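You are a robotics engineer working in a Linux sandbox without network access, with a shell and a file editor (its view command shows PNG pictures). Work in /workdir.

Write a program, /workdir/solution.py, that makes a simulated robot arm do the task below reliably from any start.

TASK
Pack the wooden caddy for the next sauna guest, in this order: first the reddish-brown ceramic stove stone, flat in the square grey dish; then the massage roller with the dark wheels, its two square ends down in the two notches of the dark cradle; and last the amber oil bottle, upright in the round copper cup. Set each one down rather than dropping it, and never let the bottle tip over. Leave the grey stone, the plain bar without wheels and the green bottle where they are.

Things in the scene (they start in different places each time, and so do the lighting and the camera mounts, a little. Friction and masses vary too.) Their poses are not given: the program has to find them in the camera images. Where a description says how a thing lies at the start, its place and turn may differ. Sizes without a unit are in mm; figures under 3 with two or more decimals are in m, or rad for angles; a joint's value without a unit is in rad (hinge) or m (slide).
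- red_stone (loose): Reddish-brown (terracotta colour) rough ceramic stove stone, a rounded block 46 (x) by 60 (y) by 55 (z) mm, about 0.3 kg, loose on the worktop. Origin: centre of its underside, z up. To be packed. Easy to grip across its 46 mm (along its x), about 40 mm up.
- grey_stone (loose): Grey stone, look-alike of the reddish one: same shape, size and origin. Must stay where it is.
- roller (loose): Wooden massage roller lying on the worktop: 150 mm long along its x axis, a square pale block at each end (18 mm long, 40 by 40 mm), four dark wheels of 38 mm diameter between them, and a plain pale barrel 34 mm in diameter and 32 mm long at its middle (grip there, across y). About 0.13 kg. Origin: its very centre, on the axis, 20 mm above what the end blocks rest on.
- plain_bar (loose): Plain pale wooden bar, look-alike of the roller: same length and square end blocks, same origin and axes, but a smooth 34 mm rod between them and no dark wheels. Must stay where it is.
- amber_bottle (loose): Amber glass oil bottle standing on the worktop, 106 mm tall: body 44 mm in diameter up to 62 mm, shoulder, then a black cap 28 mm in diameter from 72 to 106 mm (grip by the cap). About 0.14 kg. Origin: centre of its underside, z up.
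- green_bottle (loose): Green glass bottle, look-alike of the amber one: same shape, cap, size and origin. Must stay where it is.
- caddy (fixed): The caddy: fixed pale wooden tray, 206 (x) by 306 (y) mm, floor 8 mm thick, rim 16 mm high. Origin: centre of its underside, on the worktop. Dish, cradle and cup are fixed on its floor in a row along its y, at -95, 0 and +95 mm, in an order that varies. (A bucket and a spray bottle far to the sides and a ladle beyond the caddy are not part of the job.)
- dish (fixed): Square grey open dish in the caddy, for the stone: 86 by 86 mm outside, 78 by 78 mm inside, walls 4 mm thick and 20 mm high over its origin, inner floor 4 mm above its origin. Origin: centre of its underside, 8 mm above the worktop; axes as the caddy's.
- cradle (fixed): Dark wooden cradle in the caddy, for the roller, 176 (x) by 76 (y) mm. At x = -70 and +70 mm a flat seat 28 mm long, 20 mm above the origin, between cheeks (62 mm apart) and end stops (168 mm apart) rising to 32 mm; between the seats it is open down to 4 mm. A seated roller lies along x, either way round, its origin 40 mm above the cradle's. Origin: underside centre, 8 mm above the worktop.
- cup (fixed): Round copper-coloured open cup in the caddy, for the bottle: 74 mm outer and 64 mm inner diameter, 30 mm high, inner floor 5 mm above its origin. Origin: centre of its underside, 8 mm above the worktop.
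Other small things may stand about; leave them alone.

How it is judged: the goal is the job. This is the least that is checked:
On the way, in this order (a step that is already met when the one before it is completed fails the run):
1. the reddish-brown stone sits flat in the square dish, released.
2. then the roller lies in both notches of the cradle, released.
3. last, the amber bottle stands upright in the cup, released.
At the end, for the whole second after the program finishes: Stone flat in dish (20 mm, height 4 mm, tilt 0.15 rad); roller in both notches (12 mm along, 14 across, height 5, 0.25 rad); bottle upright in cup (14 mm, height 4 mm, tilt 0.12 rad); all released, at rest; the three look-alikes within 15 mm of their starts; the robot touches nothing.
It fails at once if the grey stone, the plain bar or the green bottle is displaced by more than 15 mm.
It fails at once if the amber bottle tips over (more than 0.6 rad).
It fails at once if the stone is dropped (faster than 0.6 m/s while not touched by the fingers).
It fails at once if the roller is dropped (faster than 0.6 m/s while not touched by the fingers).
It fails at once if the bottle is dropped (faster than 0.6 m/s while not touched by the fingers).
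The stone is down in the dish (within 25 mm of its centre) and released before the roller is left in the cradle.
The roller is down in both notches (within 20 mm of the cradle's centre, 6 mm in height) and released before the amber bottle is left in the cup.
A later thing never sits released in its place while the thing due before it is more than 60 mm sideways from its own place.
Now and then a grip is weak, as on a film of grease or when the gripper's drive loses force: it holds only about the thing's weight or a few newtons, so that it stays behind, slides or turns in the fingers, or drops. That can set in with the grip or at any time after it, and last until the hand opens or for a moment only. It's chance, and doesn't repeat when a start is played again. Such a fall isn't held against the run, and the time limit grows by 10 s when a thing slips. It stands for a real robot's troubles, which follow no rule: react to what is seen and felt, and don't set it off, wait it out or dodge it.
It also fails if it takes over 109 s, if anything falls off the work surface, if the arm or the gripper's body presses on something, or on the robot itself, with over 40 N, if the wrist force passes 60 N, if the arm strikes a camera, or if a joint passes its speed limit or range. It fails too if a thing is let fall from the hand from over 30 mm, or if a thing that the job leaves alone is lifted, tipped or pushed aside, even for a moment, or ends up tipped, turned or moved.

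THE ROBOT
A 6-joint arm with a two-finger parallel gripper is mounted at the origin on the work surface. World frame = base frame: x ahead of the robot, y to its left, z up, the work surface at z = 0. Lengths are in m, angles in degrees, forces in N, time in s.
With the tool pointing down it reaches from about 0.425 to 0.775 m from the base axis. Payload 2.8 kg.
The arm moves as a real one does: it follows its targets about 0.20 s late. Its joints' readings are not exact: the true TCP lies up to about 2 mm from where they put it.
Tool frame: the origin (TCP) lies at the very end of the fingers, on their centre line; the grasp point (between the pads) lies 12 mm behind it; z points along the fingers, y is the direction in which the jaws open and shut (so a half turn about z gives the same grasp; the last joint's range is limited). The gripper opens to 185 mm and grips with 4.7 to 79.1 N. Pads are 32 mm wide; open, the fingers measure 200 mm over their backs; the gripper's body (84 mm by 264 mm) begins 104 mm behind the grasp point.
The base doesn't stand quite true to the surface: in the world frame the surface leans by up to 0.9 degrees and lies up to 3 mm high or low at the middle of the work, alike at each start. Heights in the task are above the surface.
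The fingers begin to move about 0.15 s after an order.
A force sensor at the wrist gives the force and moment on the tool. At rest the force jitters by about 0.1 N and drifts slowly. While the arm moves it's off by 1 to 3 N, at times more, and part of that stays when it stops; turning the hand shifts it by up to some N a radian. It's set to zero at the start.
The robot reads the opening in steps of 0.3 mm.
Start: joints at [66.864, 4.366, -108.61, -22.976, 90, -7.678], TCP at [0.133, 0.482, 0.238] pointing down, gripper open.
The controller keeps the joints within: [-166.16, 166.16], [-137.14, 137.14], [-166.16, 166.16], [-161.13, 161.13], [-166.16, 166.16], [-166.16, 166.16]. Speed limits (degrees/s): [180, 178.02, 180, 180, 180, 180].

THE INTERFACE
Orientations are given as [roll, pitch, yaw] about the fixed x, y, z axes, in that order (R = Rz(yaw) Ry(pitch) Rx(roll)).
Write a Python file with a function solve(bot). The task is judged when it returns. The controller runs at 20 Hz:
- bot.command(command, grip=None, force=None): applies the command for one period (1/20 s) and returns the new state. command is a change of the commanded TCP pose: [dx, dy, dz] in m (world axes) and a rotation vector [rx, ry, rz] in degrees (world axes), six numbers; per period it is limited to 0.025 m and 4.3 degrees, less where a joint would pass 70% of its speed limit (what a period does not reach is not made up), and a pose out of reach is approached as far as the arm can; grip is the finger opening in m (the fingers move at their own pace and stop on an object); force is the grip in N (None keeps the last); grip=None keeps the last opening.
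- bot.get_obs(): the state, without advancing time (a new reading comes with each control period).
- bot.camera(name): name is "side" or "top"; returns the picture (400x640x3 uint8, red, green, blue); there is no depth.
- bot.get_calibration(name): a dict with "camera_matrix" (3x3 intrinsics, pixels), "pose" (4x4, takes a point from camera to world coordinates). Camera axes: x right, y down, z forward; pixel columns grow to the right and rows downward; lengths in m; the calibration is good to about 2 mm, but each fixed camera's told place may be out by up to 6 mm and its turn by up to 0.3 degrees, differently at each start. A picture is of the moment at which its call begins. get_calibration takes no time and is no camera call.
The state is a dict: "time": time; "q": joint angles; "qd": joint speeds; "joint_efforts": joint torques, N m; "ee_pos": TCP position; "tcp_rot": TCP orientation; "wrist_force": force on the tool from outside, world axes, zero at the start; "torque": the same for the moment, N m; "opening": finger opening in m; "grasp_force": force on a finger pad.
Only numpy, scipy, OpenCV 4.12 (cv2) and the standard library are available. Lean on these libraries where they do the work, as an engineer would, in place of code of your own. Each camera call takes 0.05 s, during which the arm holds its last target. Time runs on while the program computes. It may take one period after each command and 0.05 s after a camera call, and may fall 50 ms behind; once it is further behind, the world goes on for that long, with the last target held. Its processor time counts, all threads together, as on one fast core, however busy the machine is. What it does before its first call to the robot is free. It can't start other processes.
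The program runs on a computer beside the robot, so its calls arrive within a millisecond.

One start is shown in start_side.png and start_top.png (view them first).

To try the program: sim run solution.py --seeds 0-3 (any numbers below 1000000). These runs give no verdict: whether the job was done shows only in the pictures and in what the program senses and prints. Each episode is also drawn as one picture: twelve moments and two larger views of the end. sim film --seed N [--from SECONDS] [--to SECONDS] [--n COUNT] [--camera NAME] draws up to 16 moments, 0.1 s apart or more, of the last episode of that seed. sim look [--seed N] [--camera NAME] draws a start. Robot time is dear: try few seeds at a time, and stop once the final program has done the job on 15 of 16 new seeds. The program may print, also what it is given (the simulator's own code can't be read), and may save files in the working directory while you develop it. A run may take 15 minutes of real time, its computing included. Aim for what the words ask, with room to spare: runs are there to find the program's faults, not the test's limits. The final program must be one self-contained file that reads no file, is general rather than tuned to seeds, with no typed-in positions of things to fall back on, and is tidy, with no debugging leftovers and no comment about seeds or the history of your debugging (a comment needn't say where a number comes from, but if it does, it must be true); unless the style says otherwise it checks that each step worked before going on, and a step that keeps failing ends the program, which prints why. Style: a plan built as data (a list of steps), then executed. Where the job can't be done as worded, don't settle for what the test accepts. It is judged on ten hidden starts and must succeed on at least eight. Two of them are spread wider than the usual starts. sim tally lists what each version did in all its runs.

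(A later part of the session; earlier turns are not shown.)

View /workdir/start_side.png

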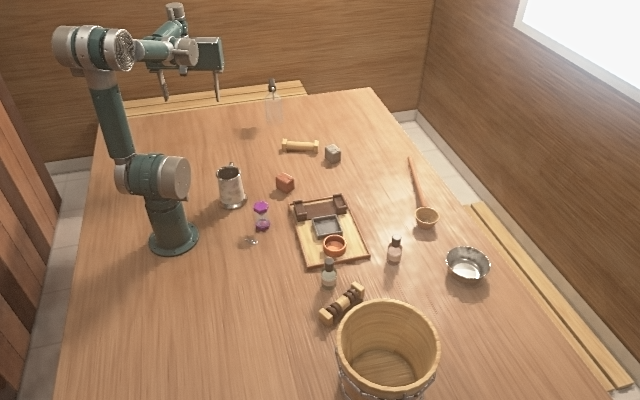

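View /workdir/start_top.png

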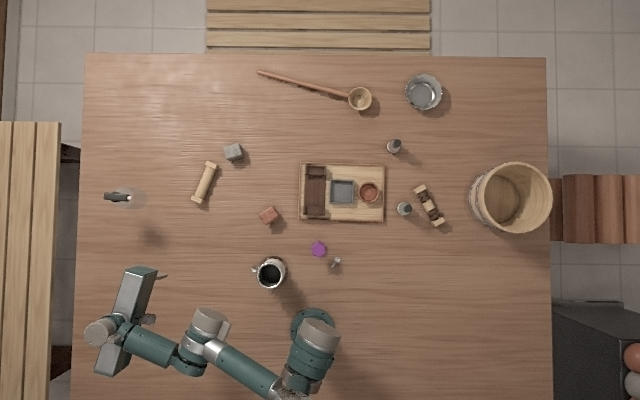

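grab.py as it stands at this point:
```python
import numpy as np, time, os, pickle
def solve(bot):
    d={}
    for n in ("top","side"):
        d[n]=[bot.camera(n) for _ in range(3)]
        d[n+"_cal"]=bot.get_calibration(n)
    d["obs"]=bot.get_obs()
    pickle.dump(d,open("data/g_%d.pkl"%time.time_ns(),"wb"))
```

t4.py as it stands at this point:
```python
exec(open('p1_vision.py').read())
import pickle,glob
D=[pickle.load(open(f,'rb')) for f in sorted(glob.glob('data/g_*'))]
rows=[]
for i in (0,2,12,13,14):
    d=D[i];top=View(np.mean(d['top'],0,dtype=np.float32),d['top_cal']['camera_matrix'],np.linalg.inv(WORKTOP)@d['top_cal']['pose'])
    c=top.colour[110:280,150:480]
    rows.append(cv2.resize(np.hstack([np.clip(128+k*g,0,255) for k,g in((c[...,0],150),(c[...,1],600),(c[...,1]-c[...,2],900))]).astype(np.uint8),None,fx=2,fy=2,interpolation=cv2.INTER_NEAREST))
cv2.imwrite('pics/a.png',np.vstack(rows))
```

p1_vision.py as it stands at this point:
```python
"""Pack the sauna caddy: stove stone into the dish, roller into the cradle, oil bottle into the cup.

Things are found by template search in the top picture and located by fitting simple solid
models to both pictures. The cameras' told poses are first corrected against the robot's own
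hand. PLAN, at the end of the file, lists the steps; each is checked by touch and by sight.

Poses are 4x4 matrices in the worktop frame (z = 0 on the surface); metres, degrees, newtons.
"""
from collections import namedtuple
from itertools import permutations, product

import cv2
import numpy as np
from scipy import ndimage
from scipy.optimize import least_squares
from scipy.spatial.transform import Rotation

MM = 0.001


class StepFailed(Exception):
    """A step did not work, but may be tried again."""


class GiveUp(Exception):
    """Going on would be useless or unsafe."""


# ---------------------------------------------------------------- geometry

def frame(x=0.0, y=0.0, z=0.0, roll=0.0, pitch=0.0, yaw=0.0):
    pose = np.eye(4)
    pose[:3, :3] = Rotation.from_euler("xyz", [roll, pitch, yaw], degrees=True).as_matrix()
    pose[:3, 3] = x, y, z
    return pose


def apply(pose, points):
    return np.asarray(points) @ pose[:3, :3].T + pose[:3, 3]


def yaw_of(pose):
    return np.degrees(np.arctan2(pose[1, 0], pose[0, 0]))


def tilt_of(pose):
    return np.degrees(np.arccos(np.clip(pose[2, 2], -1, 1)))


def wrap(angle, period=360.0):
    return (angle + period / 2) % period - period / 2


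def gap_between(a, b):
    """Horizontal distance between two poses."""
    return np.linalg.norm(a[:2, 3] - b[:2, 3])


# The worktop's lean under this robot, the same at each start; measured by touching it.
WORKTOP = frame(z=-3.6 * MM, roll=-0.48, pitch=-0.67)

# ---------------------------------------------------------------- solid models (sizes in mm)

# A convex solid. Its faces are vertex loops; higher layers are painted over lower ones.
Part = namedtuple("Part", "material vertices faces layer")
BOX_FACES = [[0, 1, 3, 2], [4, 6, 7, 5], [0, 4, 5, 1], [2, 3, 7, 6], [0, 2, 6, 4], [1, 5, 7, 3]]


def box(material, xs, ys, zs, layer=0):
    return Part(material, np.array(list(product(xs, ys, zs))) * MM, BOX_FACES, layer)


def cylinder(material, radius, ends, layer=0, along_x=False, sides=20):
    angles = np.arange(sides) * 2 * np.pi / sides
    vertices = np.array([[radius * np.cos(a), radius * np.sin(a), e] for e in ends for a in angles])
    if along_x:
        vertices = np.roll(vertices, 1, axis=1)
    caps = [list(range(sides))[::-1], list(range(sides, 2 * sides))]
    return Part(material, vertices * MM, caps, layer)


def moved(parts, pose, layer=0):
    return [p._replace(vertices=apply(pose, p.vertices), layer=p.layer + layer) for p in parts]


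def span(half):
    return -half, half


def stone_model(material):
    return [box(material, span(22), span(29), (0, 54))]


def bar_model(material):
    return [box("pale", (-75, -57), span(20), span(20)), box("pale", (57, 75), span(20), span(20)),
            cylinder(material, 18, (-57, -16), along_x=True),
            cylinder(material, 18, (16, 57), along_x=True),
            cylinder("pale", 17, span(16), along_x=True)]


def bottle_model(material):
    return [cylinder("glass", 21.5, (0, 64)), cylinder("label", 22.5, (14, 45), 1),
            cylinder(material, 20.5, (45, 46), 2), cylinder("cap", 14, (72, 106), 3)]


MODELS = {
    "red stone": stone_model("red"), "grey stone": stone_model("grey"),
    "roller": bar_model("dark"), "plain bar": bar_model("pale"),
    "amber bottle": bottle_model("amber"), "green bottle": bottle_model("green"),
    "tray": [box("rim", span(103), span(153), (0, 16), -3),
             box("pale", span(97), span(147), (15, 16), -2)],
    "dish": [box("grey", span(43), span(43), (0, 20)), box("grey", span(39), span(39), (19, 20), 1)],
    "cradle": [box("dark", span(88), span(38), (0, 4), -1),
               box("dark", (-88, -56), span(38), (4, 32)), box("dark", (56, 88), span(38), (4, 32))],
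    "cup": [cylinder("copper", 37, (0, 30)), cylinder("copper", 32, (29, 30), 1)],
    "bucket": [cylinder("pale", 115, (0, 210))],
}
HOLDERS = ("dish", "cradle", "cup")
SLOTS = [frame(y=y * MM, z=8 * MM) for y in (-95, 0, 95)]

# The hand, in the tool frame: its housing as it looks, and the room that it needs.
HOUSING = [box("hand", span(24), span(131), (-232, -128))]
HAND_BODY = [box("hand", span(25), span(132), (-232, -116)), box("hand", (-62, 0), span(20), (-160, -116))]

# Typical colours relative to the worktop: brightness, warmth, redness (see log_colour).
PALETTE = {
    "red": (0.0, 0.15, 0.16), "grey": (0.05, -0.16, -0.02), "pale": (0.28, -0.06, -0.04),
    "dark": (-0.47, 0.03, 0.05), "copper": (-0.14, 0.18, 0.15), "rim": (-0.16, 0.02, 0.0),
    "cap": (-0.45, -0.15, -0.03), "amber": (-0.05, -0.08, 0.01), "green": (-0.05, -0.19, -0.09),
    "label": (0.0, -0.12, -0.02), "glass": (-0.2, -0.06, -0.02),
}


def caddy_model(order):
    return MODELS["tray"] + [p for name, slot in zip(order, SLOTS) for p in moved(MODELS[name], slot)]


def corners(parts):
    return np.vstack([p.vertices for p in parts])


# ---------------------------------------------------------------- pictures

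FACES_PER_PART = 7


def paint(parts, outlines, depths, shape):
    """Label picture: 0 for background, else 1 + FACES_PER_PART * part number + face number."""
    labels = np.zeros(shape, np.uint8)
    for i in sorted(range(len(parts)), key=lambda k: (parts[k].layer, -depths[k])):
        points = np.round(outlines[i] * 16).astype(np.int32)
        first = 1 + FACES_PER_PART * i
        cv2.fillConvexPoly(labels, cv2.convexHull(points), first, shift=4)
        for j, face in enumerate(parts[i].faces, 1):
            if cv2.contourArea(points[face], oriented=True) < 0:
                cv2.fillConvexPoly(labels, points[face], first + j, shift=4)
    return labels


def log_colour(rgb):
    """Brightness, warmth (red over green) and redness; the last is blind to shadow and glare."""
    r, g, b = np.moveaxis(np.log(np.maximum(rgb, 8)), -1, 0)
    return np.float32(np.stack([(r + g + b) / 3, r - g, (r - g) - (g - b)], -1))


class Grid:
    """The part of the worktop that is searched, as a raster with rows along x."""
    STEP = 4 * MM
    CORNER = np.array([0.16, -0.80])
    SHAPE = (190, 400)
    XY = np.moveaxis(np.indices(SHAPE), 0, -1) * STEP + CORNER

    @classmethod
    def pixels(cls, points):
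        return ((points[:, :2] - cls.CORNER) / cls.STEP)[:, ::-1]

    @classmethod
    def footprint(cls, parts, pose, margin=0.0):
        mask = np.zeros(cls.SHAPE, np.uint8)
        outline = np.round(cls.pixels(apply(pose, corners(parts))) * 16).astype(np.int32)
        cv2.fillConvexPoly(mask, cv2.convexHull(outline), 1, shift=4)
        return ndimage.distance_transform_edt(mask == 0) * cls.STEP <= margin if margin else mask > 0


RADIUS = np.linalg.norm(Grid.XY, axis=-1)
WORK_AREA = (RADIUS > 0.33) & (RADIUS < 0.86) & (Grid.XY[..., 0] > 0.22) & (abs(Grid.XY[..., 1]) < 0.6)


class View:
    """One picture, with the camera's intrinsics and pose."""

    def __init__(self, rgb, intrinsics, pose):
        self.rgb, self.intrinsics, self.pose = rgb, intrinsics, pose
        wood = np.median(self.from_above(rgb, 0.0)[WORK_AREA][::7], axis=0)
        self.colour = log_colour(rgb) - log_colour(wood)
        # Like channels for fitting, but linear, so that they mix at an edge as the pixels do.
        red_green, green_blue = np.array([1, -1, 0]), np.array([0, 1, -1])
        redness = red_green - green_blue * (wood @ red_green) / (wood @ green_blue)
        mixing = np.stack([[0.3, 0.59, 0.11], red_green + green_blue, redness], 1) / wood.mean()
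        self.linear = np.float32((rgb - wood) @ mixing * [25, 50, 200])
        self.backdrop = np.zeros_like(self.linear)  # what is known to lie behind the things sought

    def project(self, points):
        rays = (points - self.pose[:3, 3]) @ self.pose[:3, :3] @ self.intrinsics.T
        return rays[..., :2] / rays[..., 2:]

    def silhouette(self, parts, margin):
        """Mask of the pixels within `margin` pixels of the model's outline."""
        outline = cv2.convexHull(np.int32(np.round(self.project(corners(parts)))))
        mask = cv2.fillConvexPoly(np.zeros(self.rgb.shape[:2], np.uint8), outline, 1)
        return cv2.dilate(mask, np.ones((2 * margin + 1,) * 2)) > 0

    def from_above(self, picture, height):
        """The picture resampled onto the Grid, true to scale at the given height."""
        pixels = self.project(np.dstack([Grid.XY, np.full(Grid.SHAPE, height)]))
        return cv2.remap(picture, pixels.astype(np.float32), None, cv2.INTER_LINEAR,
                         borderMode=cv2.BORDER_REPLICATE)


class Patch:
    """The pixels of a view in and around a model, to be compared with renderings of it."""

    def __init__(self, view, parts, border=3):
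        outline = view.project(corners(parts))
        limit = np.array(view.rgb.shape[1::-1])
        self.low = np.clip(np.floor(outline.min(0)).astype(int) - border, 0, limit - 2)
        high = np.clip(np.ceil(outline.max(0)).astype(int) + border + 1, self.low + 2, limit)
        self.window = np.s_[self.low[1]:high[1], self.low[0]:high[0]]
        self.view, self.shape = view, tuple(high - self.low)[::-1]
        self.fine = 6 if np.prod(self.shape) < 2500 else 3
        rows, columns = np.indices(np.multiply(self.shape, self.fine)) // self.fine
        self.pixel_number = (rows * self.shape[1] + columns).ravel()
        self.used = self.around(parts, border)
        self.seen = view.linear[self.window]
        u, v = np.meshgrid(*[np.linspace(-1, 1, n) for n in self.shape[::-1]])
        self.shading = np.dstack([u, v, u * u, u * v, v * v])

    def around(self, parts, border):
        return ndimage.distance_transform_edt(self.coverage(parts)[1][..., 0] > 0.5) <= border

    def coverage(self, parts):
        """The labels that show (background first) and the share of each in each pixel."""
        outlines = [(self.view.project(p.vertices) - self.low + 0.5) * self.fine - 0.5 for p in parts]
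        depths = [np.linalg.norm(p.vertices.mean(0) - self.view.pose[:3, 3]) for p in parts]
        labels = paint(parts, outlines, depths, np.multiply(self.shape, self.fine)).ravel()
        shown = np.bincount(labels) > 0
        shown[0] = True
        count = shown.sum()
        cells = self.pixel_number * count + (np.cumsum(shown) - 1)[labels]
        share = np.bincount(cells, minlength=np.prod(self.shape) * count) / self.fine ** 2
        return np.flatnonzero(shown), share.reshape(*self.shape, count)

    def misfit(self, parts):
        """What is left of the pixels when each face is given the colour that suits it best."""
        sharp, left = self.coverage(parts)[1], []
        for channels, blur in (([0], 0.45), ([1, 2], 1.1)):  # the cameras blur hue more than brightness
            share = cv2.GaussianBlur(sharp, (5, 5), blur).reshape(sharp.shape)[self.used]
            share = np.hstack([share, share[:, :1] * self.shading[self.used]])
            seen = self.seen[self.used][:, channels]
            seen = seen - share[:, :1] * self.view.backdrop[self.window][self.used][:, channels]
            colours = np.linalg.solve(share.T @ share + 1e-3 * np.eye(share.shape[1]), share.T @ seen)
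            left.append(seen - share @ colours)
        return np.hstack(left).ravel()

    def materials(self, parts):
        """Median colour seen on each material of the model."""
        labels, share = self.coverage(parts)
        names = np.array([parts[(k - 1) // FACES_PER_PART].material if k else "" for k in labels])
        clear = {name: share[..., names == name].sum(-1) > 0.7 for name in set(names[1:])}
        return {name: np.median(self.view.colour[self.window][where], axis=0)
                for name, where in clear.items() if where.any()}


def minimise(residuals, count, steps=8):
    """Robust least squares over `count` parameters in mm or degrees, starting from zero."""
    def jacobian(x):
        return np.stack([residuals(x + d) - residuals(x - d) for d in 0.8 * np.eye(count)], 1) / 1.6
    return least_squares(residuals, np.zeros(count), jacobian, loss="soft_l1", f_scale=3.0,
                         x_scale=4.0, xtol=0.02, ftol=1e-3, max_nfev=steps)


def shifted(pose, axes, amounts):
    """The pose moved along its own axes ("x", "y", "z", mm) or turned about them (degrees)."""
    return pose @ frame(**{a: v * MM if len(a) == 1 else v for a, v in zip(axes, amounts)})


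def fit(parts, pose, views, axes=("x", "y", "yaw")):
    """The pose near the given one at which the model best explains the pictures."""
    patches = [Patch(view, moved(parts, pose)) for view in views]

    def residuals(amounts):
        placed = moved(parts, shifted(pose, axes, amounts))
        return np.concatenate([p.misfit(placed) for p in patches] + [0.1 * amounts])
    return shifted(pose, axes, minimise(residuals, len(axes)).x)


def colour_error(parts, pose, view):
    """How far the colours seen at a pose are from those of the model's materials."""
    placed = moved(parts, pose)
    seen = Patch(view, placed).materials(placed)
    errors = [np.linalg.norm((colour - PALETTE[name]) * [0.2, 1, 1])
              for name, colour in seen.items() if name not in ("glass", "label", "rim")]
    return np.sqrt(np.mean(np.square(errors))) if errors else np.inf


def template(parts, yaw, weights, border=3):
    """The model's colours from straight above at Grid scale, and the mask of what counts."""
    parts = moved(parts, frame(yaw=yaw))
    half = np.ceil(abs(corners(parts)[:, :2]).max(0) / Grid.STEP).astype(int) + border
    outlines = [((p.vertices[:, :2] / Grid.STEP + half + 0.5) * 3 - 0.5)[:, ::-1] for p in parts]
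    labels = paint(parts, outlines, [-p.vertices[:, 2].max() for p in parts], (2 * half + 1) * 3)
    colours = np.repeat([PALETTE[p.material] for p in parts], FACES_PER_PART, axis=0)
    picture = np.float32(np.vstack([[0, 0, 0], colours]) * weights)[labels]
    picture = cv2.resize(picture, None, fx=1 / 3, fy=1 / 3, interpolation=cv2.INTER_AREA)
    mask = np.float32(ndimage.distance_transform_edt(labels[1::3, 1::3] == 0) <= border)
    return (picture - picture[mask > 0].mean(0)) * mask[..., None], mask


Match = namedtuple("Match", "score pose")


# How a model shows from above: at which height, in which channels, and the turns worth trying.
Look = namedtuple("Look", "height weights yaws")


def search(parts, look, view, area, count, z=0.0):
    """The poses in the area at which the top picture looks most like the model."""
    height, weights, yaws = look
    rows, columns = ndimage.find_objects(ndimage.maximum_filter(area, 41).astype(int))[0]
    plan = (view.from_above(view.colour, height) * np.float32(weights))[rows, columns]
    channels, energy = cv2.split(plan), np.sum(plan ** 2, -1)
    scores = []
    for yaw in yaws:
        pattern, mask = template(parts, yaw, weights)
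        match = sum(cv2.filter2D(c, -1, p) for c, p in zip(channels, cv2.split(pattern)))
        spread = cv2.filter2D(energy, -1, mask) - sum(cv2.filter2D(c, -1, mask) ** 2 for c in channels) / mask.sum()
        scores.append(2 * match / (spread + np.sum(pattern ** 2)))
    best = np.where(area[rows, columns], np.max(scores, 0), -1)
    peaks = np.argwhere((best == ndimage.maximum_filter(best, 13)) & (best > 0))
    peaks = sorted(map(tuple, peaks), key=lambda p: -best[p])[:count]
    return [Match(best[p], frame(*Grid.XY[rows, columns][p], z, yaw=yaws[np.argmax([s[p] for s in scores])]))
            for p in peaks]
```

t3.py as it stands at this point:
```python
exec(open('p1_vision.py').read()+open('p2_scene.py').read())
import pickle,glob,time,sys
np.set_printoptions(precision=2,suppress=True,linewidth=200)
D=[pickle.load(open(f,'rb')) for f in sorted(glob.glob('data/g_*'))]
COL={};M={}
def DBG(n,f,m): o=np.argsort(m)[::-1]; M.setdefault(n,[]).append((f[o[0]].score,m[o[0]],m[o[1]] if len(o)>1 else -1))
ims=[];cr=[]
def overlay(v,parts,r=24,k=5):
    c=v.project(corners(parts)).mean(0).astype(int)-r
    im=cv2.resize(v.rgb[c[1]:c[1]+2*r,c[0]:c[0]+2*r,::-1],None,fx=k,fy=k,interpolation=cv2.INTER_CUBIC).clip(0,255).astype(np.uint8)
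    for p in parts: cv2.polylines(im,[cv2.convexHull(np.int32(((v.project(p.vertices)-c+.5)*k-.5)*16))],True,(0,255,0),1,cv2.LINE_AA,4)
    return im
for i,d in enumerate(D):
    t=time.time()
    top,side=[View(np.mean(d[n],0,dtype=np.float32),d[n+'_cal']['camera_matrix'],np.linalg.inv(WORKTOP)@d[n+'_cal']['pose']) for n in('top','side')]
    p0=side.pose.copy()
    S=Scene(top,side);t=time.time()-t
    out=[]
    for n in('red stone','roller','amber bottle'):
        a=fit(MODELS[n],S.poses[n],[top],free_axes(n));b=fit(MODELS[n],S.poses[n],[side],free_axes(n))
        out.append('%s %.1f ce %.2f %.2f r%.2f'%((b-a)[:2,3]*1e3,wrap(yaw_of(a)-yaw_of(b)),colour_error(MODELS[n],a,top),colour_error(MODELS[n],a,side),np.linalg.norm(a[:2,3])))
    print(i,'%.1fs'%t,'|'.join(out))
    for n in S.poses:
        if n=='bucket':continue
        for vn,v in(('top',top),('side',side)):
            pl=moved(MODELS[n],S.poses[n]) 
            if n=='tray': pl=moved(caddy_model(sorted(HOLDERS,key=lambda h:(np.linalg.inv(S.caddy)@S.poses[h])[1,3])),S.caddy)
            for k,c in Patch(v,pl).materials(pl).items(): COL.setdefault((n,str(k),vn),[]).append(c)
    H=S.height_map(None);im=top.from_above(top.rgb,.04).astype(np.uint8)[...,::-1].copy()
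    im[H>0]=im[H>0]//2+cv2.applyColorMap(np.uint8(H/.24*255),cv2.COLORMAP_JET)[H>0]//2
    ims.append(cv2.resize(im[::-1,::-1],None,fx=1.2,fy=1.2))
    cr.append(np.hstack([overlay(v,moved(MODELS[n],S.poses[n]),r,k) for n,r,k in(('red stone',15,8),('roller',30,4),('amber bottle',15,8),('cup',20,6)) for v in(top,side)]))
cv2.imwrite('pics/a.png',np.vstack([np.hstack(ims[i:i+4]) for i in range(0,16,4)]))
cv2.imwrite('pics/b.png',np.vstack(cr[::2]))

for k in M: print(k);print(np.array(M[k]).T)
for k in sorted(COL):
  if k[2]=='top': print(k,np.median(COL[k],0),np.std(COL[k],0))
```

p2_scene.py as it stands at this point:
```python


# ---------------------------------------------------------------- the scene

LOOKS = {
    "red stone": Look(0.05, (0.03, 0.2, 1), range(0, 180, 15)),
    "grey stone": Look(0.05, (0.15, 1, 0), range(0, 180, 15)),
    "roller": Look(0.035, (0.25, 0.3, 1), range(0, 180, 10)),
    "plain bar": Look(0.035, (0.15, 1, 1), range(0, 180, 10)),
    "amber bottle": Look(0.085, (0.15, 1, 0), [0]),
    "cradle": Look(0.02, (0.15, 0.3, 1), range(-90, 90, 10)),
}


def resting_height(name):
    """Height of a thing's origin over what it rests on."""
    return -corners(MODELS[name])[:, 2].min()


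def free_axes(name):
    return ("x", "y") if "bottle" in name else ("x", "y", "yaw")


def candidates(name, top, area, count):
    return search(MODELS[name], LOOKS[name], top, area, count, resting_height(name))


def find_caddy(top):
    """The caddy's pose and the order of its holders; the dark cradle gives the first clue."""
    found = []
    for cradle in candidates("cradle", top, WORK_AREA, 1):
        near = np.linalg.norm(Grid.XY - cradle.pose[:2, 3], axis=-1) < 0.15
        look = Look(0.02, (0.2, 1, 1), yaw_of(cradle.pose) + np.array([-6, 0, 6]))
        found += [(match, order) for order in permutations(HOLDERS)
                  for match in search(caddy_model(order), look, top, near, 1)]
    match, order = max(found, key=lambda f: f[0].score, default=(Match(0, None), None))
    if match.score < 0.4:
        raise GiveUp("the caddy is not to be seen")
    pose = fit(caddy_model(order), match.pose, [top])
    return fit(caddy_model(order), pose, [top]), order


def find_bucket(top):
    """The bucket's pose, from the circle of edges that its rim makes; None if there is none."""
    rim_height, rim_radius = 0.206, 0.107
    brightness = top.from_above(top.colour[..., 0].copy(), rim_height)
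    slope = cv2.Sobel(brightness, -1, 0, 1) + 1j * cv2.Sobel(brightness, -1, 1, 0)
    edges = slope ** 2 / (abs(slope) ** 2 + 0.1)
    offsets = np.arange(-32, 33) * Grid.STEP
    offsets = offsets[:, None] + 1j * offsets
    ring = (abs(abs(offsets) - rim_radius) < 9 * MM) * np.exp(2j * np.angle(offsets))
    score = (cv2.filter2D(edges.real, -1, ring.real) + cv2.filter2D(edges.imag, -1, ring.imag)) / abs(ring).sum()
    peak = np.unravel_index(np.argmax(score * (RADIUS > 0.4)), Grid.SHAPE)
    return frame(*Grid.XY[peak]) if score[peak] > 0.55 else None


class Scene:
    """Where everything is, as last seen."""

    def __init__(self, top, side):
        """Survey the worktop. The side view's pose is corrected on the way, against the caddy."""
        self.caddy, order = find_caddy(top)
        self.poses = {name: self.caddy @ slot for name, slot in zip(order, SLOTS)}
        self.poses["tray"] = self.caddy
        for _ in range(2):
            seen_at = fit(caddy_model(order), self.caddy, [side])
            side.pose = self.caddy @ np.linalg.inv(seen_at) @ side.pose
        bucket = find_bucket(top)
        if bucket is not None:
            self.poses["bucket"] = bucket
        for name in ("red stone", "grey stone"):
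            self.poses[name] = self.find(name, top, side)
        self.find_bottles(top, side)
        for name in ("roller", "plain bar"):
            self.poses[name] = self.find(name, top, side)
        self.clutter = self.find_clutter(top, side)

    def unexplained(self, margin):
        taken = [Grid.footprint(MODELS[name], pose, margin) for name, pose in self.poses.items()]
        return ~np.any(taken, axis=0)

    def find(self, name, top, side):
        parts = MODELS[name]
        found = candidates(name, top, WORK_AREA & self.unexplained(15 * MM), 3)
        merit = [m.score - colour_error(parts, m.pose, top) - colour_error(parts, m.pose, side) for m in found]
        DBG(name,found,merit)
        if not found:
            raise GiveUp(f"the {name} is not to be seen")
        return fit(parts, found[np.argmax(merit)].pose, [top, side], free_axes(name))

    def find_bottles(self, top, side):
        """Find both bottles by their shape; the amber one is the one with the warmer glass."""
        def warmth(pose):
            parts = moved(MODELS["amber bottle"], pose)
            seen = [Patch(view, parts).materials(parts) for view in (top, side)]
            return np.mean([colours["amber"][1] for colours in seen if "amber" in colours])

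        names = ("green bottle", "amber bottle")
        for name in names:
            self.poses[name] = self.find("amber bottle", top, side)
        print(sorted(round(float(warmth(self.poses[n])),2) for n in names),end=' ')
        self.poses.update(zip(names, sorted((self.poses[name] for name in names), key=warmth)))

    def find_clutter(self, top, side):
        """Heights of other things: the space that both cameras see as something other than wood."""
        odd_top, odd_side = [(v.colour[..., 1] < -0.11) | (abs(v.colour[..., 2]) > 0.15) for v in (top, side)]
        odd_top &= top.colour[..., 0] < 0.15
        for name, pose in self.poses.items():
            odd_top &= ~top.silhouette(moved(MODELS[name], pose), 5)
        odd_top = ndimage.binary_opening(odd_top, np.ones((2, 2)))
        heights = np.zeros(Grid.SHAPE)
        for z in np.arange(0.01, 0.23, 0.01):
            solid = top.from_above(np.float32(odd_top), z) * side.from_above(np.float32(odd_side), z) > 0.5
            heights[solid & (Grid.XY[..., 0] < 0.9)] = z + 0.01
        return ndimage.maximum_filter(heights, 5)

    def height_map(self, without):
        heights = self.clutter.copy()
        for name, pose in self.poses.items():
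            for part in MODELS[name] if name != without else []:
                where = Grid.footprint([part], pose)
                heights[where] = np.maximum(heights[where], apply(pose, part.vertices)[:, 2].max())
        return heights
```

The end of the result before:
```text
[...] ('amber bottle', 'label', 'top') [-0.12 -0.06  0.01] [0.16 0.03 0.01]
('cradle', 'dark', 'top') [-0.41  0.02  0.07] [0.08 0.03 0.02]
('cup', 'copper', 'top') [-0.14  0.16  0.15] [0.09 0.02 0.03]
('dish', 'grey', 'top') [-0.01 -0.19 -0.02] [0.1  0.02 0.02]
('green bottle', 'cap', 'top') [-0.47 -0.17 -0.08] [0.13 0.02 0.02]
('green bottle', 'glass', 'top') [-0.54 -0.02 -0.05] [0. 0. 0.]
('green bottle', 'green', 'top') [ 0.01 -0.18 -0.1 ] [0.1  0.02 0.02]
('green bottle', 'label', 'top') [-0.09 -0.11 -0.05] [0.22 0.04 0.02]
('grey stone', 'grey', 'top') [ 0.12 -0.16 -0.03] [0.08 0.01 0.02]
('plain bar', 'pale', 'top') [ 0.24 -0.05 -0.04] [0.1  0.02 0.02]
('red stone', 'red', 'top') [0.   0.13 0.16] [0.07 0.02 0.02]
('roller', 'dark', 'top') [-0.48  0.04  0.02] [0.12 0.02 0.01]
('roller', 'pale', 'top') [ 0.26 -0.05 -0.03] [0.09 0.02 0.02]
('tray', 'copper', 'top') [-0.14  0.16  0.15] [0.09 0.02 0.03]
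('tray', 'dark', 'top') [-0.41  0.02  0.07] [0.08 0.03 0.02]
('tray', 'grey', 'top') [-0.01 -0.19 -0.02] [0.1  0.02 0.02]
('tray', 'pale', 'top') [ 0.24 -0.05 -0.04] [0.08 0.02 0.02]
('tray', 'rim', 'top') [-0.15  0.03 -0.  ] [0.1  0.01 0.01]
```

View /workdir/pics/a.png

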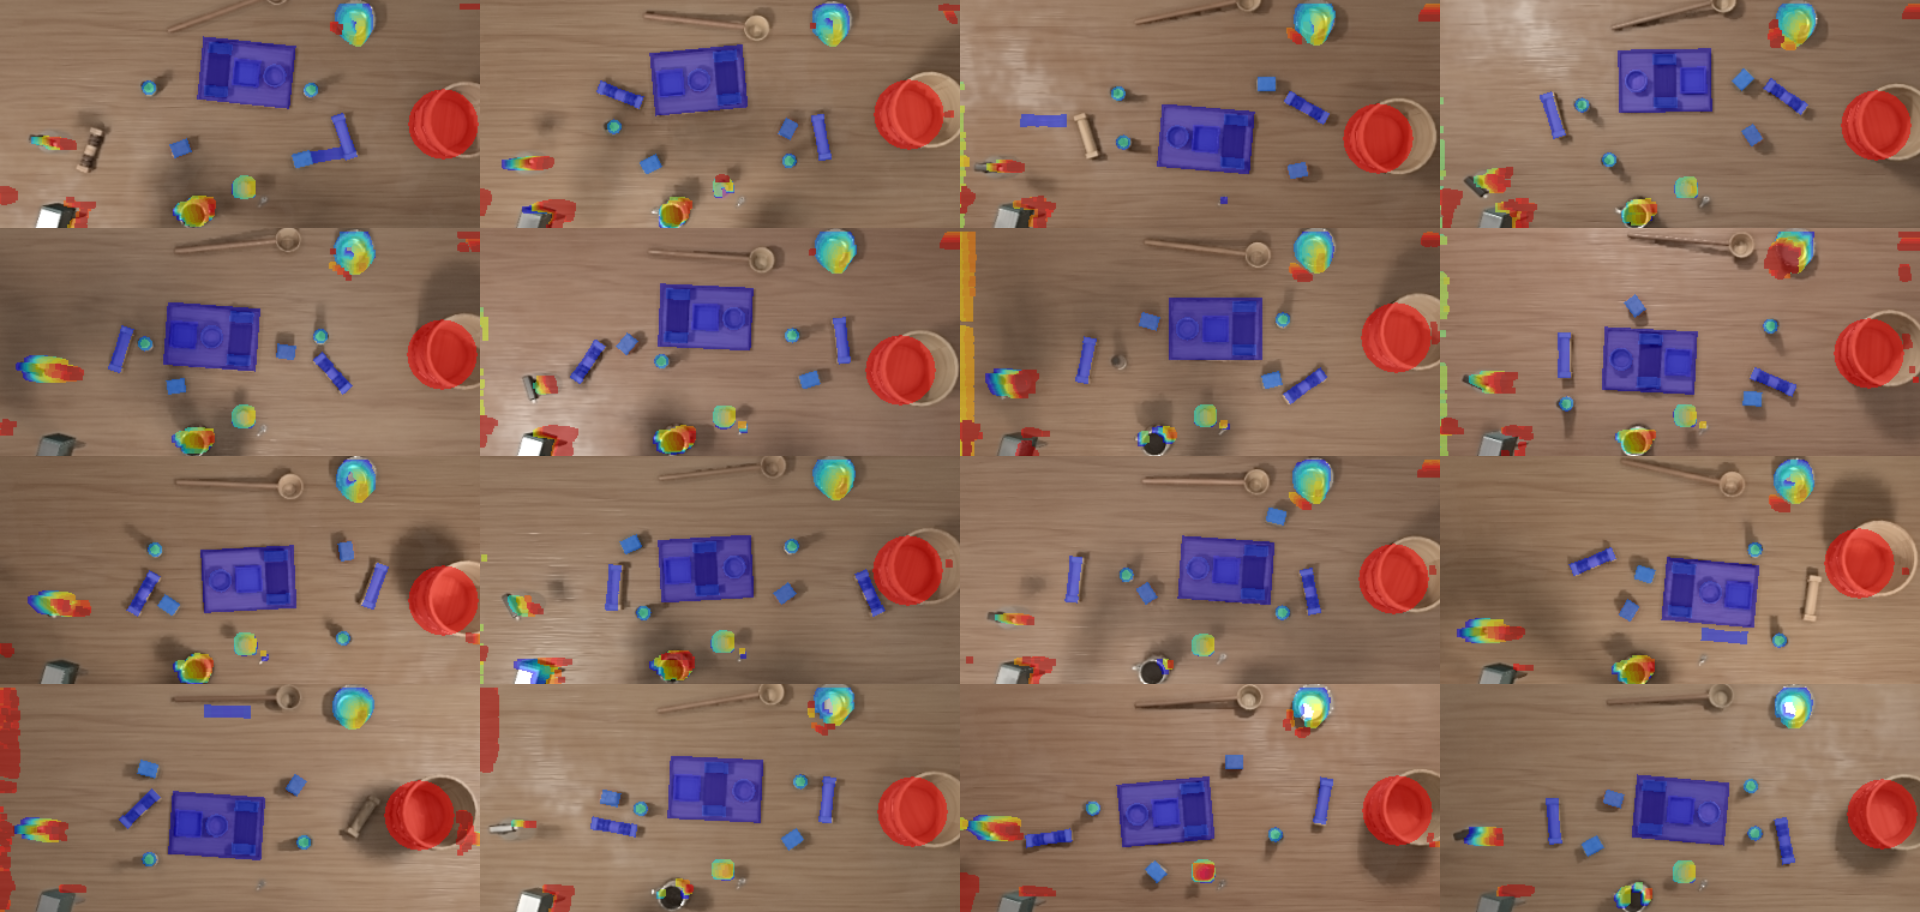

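```bash
cd /workdir; sim run grab.py --seeds 100-123 | grep -c ran
python3 - <<'E'
s=open('p1_vision.py').read()
s=s.replace("scores.append(2 * match / (spread + np.sum(pattern ** 2)))","scores.append(match / np.sqrt((spread + FL * np.sum(pattern ** 2)) * np.sum(pattern ** 2)))")
s=s.replace('"height weights yaws"','"height weights border yaws"').replace("height, weights, yaws = look","height, weights, border, yaws = look").replace("template(parts, yaw, weights)","template(parts, yaw, weights, border)").replace("weights, border=3):\n    \"\"\"The model's col","weights, border):\n    \"\"\"The model's col")
s=s.replace("MM = 0.001","MM = 0.001\nFL=0.25")
open('p1_vision.py','w').write(s)
s=open('p2_scene.py').read()
s=s.replace("), range(","), 3, range(").replace("), [0])","), 3, [0])").replace("(0.2, 1, 1), yaw","(0.2, 1, 1), 3, yaw").replace("(0.25, 0.3, 1), 3","(0.25, 0.3, 1), 0")
s=s.replace("- colour_error(parts, m.pose, top) - colour_error(parts, m.pose, side)","- 2 * colour_error(parts, m.pose, top) - colour_error(parts, m.pose, side)")
s=s.replace("        print(sorted(round(float(warmth(self.poses[n])),2) for n in names),end=' ')\n","")
open('p2_scene.py','w').write(s)
E
cat > t5.py <<'E'
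exec(open('p1_vision.py').read()+open('p2_scene.py').read())
import pickle,glob,time,sys
from multiprocessing import Pool
np.set_printoptions(precision=2,suppress=True,linewidth=250)
def DBG(*a):pass
def one(f):
    d=pickle.load(open(f,'rb'))
    top,side=[View(np.mean(d[n],0,dtype=np.float32),d[n+'_cal']['camera_matrix'],np.linalg.inv(WORKTOP)@d[n+'_cal']['pose']) for n in('top','side')]
    S=Scene(top,side)
    im=top.from_above(top.rgb,.04).astype(np.uint8)[...,::-1].copy()
    for n,c in {'red stone':(0,0,255),'grey stone':(255,255,255),'roller':(255,0,255),'plain bar':(255,255,0),'amber bottle':(0,200,255),'green bottle':(0,255,0),'dish':(255,0,0),'cup':(0,0,255)}.items():
        cv2.drawContours(im,cv2.findContours(np.uint8(Grid.footprint(MODELS[n],S.poses[n],.014)),0,1)[0],-1,c,1)
    return S.poses,side.pose,im[::-1,::-1][:,30:-30]
if __name__=='__main__':
    R=Pool(4).map(one,sorted(glob.glob('data/g_*')))
    pickle.dump([r[:2] for r in R],open('data/poses.pkl','wb'))
    cv2.imwrite('pics/a.png',np.vstack([np.hstack([r[2] for r in R[i:i+5]]) for i in range(0,40,5)]))
E
OPENBLAS_NUM_THREADS=1 python3 t5.py
```

View /workdir/pics/a.png

```text
24
```

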